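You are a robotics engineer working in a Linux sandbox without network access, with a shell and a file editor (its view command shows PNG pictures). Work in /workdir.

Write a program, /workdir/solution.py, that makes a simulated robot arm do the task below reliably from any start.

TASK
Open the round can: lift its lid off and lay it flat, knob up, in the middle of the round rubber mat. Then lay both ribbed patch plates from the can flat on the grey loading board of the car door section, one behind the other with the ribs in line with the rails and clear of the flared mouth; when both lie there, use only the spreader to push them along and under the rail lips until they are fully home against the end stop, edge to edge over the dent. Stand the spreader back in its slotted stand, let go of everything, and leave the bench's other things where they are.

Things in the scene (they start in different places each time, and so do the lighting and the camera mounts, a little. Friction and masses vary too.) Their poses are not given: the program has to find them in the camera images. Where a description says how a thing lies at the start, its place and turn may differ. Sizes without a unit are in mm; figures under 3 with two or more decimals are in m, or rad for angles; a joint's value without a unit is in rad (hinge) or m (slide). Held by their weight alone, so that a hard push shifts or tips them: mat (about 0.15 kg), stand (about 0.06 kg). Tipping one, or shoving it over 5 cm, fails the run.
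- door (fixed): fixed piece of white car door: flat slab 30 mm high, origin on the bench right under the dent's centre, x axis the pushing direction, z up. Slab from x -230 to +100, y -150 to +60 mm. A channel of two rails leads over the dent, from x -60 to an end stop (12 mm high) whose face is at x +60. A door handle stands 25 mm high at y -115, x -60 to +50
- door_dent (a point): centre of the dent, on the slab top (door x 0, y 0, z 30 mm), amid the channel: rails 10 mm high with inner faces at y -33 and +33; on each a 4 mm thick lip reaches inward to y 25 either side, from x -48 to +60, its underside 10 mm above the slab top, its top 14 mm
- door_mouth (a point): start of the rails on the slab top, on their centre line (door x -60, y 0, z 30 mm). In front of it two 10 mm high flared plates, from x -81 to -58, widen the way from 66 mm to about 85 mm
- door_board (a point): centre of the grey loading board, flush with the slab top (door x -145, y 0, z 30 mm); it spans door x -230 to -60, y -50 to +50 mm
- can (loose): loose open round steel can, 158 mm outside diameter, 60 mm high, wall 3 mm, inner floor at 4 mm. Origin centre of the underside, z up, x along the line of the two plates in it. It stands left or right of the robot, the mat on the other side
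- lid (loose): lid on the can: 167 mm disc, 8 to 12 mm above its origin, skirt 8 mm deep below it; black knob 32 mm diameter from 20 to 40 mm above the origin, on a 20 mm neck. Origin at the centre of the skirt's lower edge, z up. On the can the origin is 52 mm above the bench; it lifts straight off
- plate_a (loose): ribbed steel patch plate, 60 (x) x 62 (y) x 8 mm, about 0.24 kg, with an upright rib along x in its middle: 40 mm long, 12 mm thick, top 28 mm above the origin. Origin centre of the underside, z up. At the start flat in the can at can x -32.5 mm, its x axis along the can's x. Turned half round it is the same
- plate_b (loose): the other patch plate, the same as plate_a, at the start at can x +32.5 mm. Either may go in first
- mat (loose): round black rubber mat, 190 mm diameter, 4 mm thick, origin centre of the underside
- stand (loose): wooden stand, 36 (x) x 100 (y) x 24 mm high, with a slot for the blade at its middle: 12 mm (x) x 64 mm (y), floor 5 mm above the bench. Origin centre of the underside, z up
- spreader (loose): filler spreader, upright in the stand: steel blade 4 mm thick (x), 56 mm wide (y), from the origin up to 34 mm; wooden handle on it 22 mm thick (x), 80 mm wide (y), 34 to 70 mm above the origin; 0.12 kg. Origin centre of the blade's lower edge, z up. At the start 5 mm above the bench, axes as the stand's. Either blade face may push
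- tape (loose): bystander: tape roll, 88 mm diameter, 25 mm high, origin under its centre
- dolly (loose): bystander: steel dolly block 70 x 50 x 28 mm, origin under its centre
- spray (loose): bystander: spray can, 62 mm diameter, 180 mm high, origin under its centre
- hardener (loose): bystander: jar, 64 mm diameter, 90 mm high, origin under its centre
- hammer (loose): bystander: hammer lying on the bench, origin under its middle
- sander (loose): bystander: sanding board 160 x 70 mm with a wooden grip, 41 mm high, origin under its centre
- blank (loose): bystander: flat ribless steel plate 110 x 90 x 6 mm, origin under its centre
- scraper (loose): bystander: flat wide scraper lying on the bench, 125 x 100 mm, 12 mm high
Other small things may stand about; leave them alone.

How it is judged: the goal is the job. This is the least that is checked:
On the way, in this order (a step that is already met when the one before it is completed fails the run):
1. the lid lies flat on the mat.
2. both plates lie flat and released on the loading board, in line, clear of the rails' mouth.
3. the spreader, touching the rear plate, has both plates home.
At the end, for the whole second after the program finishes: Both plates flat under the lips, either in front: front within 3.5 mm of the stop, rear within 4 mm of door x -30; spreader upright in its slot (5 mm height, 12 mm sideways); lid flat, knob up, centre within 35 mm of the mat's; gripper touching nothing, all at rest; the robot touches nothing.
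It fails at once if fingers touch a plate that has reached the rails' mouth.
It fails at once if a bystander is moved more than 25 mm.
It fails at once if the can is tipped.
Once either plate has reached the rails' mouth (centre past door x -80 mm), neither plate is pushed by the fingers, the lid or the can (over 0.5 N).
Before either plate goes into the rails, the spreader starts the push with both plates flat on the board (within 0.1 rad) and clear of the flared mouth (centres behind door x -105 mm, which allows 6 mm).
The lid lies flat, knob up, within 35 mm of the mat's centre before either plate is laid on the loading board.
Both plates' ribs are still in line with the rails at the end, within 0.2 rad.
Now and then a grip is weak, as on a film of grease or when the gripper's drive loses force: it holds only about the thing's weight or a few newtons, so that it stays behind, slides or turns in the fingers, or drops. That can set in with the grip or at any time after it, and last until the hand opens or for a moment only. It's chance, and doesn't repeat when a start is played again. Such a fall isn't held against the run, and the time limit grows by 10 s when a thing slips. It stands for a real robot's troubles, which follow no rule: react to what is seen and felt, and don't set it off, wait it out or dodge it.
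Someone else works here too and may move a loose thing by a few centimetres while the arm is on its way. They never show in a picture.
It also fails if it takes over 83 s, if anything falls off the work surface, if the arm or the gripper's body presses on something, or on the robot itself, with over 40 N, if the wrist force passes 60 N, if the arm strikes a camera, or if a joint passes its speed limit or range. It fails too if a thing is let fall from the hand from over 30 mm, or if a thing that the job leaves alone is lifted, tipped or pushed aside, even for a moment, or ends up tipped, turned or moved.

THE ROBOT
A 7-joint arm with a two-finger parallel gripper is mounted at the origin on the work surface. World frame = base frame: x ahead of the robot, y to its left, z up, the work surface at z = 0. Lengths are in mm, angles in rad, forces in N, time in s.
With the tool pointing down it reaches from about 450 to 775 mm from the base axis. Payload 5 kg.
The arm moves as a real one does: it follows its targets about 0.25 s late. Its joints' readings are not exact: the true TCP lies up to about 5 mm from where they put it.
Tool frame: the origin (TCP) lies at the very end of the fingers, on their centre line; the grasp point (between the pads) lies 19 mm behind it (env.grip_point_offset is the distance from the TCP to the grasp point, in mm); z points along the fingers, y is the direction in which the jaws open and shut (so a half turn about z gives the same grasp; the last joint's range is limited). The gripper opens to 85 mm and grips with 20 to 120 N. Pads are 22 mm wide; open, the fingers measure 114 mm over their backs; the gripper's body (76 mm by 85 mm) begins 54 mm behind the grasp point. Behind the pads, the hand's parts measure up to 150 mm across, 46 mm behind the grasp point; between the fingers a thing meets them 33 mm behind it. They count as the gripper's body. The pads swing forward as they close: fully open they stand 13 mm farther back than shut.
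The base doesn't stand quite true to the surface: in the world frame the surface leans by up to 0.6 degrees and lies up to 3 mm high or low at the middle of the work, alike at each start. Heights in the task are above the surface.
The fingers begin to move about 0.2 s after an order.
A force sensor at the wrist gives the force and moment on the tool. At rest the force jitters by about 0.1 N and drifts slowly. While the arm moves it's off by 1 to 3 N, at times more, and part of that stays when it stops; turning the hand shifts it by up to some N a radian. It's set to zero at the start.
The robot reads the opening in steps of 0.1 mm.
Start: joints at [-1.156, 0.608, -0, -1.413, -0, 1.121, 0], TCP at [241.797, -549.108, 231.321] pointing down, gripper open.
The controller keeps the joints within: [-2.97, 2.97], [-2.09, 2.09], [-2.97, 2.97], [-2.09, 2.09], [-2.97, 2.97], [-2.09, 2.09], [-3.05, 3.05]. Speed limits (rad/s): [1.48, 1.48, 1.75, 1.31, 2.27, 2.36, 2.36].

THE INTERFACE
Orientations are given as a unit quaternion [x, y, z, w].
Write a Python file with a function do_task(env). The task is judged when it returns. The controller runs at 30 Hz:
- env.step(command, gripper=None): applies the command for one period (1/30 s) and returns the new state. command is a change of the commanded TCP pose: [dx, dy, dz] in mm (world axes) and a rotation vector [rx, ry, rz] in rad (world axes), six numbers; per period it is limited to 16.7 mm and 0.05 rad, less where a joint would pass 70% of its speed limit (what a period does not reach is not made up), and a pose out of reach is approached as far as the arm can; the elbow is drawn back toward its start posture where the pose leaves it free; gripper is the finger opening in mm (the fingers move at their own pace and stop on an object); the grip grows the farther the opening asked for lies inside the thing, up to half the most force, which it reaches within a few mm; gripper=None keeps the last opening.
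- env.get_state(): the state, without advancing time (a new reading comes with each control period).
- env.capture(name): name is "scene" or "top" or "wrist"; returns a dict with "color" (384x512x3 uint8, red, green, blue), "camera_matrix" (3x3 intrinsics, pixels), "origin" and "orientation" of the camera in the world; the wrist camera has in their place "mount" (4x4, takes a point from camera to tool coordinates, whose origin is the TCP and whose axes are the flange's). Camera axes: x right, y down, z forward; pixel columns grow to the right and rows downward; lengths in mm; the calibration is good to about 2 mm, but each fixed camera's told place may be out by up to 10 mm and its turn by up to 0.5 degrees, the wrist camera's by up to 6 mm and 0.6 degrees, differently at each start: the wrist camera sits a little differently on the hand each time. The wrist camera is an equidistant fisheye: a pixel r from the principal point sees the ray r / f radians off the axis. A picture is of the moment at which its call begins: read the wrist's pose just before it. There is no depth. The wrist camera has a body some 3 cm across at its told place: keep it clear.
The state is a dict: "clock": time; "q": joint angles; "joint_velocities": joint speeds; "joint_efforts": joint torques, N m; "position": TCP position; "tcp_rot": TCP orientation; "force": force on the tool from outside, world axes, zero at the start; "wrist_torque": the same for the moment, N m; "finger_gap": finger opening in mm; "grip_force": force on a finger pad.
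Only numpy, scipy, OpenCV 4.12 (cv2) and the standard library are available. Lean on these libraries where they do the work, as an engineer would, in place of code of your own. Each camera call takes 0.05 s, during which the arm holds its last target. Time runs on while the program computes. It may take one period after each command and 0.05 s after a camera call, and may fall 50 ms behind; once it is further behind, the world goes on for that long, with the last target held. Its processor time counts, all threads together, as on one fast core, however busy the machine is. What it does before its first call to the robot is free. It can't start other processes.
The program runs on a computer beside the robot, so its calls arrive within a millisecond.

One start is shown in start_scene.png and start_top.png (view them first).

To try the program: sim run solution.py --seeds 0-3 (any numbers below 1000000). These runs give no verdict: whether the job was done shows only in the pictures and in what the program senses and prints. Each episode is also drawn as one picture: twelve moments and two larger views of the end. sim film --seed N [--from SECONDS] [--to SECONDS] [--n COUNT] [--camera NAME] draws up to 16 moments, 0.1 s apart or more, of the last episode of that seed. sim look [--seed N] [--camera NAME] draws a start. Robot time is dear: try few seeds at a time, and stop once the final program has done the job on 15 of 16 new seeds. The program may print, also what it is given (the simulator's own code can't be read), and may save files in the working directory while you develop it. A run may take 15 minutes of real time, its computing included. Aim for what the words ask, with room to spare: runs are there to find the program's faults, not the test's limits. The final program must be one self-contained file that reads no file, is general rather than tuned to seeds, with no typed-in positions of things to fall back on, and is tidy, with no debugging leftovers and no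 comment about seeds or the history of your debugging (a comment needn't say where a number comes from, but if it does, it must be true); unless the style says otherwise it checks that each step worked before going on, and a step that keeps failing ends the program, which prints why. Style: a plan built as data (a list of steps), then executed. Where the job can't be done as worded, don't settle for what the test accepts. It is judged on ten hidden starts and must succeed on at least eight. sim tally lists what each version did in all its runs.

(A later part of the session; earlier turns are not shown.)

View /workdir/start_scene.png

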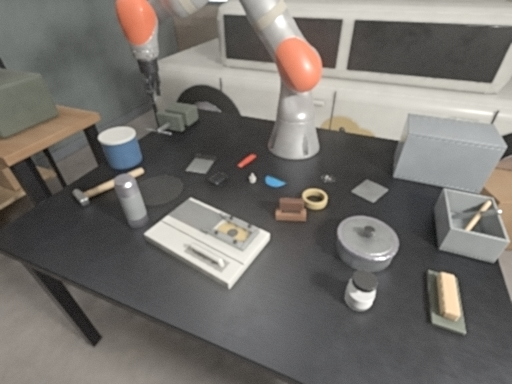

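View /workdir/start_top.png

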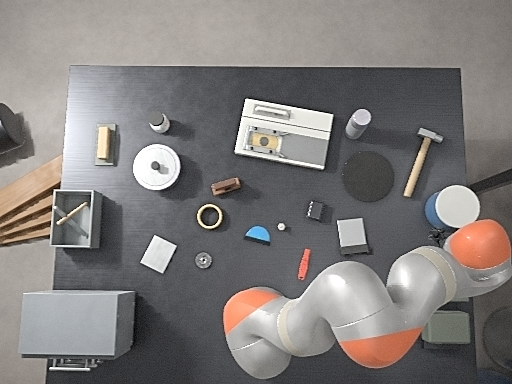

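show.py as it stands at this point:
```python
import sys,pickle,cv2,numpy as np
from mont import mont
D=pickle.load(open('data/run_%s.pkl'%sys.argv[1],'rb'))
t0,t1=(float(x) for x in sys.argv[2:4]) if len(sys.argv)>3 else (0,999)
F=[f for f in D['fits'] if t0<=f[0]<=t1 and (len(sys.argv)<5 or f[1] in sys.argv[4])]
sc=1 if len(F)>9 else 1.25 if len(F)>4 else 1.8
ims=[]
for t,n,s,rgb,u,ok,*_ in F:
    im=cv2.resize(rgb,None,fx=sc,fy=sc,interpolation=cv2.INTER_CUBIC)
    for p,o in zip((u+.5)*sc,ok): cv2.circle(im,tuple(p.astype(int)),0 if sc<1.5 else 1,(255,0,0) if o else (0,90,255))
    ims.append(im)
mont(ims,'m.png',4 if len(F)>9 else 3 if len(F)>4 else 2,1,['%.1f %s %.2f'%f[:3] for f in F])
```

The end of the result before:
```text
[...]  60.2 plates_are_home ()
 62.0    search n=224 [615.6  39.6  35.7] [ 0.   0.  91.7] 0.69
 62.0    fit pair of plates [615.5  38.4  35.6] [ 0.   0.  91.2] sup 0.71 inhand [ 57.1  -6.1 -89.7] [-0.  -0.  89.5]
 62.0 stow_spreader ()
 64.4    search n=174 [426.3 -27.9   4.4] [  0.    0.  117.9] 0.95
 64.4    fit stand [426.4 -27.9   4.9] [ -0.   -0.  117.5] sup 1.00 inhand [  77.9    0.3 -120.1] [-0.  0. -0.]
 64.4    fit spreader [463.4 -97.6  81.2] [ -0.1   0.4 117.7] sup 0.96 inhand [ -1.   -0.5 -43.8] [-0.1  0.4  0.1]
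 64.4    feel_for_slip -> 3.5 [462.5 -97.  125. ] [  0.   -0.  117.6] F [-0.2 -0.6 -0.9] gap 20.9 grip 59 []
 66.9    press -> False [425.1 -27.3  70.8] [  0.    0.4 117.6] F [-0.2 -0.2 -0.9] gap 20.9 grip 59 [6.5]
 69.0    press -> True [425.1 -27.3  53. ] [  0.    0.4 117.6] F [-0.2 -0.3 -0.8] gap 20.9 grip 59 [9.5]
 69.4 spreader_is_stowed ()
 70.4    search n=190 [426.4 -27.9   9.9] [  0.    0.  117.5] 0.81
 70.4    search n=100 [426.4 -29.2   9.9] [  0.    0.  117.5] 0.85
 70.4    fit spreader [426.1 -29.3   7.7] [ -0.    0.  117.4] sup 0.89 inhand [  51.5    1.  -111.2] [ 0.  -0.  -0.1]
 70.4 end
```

```bash
cd /workdir; python3 show.py 18805 47 99; sim film --seed 2 --from 22.7 --to 24.2 --n 12 --camera wrist; cat > tr.py <<'E'
import pickle,numpy as np,sys
np.set_printoptions(precision=2,suppress=True)
D=pickle.load(open('data/run_%s.pkl'%sys.argv[1],'rb'));k=int(sys.argv[4]) if len(sys.argv)>4 else 1
for c,g,s in D['log'][::k]:
    if float(sys.argv[2])<s['clock']<float(sys.argv[3]): print(round(s['clock'],2),s['position'].round(1),s['force'].round(1),s['wrist_torque'].round(2),g,round(s['finger_gap'],1),round(s['grip_force'],1))
E
python3 tr.py 17548 22.4 24
```

View /workdir/m.png

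View /workdir/pics/film_5_3.png

```text
picture: /workdir/pics/part_0_2.png
22.43 [ 483.5 -419.2   19.3] [-0.1 -0.3 -0.1] [-0.   -0.01  0.  ] 0 36.1 0.0
22.47 [ 483.5 -419.2   19. ] [ 0.  -0.3 -0.2] [ 0.01 -0.    0.  ] 0 36.1 0.0
22.5 [ 483.5 -419.2   18.8] [-0.1 -0.3 -0.2] [ 0.01 -0.01  0.01] 0 36.1 0.0
22.53 [ 483.5 -419.2   18.7] [-0.  -0.3 -0.1] [0.01 0.   0.01] 0 36.1 0.0
22.57 [ 483.5 -419.2   18.6] [ 0.  -0.3 -0.1] [ 0. -0. -0.] 0 36.1 0.0
22.6 [ 483.5 -419.2   18.5] [-0.  -0.4 -0.1] [ 0.01  0.   -0.  ] 0 36.1 0.0
22.63 [ 483.5 -419.2   18.4] [-0.  -0.2 -0.1] [ 0.   -0.01 -0.  ] 0 32.5 0.0
22.67 [ 483.5 -419.2   18.4] [-0.1 -0.2 -0.1] [ 0.   -0.01  0.  ] 0 27.6 0.0
22.7 [ 483.5 -419.2   18.3] [-0.  -0.3  0. ] [ 0.   -0.01  0.  ] 0 22.7 0.0
22.73 [ 483.5 -419.2   18.3] [-0.1 -0.2  0. ] [-0.  0. -0.] 0 17.7 0.0
22.77 [ 483.5 -419.2   18.3] [-0.1 -0.4 -0. ] [ 0.01 -0.01  0.01] 0 12.7 0.0
22.8 [ 483.6 -419.3   18.5] [ 0.7 -1.6  4.9] [-0.06 -0.09  0.02] 0 10.4 61.1
22.83 [ 483.6 -419.3   18.5] [-0.8 -0.2  6. ] [ 0.07 -0.01  0.  ] 0 10.4 61.3
22.87 [ 483.6 -419.3   18.5] [-0.6  0.1  5.9] [0.14 0.02 0.01] 0 10.4 61.3
22.9 [ 483.6 -419.3   18.5] [-0.8  0.   6.1] [0.13 0.04 0.01] 0 10.4 61.3
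22.93 [ 483.6 -419.3   18.5] [-0.8 -0.   6.2] [0.14 0.04 0.  ] 0 10.4 61.3
22.97 [ 483.6 -419.4   18.5] [-0.8  0.   6.4] [0.15 0.04 0.01] 0 10.4 61.3
23.0 [ 483.6 -419.3   18.5] [-0.5 -0.3  4.7] [ 0.06 -0.03 -0.  ] 0 10.4 61.2
23.03 [ 483.6 -419.3   18.6] [ 0.2 -0.3 -0.5] [ 0.02 -0.08  0.01] 0 11.3 27.0
23.07 [ 483.5 -419.2   18.9] [-0.2  0.1 -3. ] [ 0.01 -0.    0.01] 0 11.5 18.1
23.1 [ 483.4 -419.1   19.9] [-0.1 -0.1 -3.1] [ 0.06 -0.09 -0.01] 0 11.5 15.4
23.13 [ 483.3 -419.1   21.8] [-0.5 -0.3 -2.4] [0.   0.01 0.  ] 0 11.5 14.0
23.17 [ 483.3 -419.1   24.6] [ 0.  -0.2 -2.6] [-0.01  0.01  0.  ] 0 11.5 12.6
23.2 [ 483.4 -419.1   28.3] [ 0.4  0.  -2.3] [ 0.03 -0.04  0.01] 0 11.5 10.5
23.23 [ 483.4 -419.1   32.7] [ 0.7 -0.3 -1.4] [-0.03  0.04  0.  ] 0 11.5 6.9
23.27 [ 483.5 -419.2   37.8] [ 0.7 -0.2 -1. ] [ 0.01 -0.01 -0.  ] 0 8.6 0.0
23.3 [ 483.6 -419.3   43.3] [-0.3  0.1 -0.7] [ 0.01  0.   -0.01] 0 3.2 0.0
```

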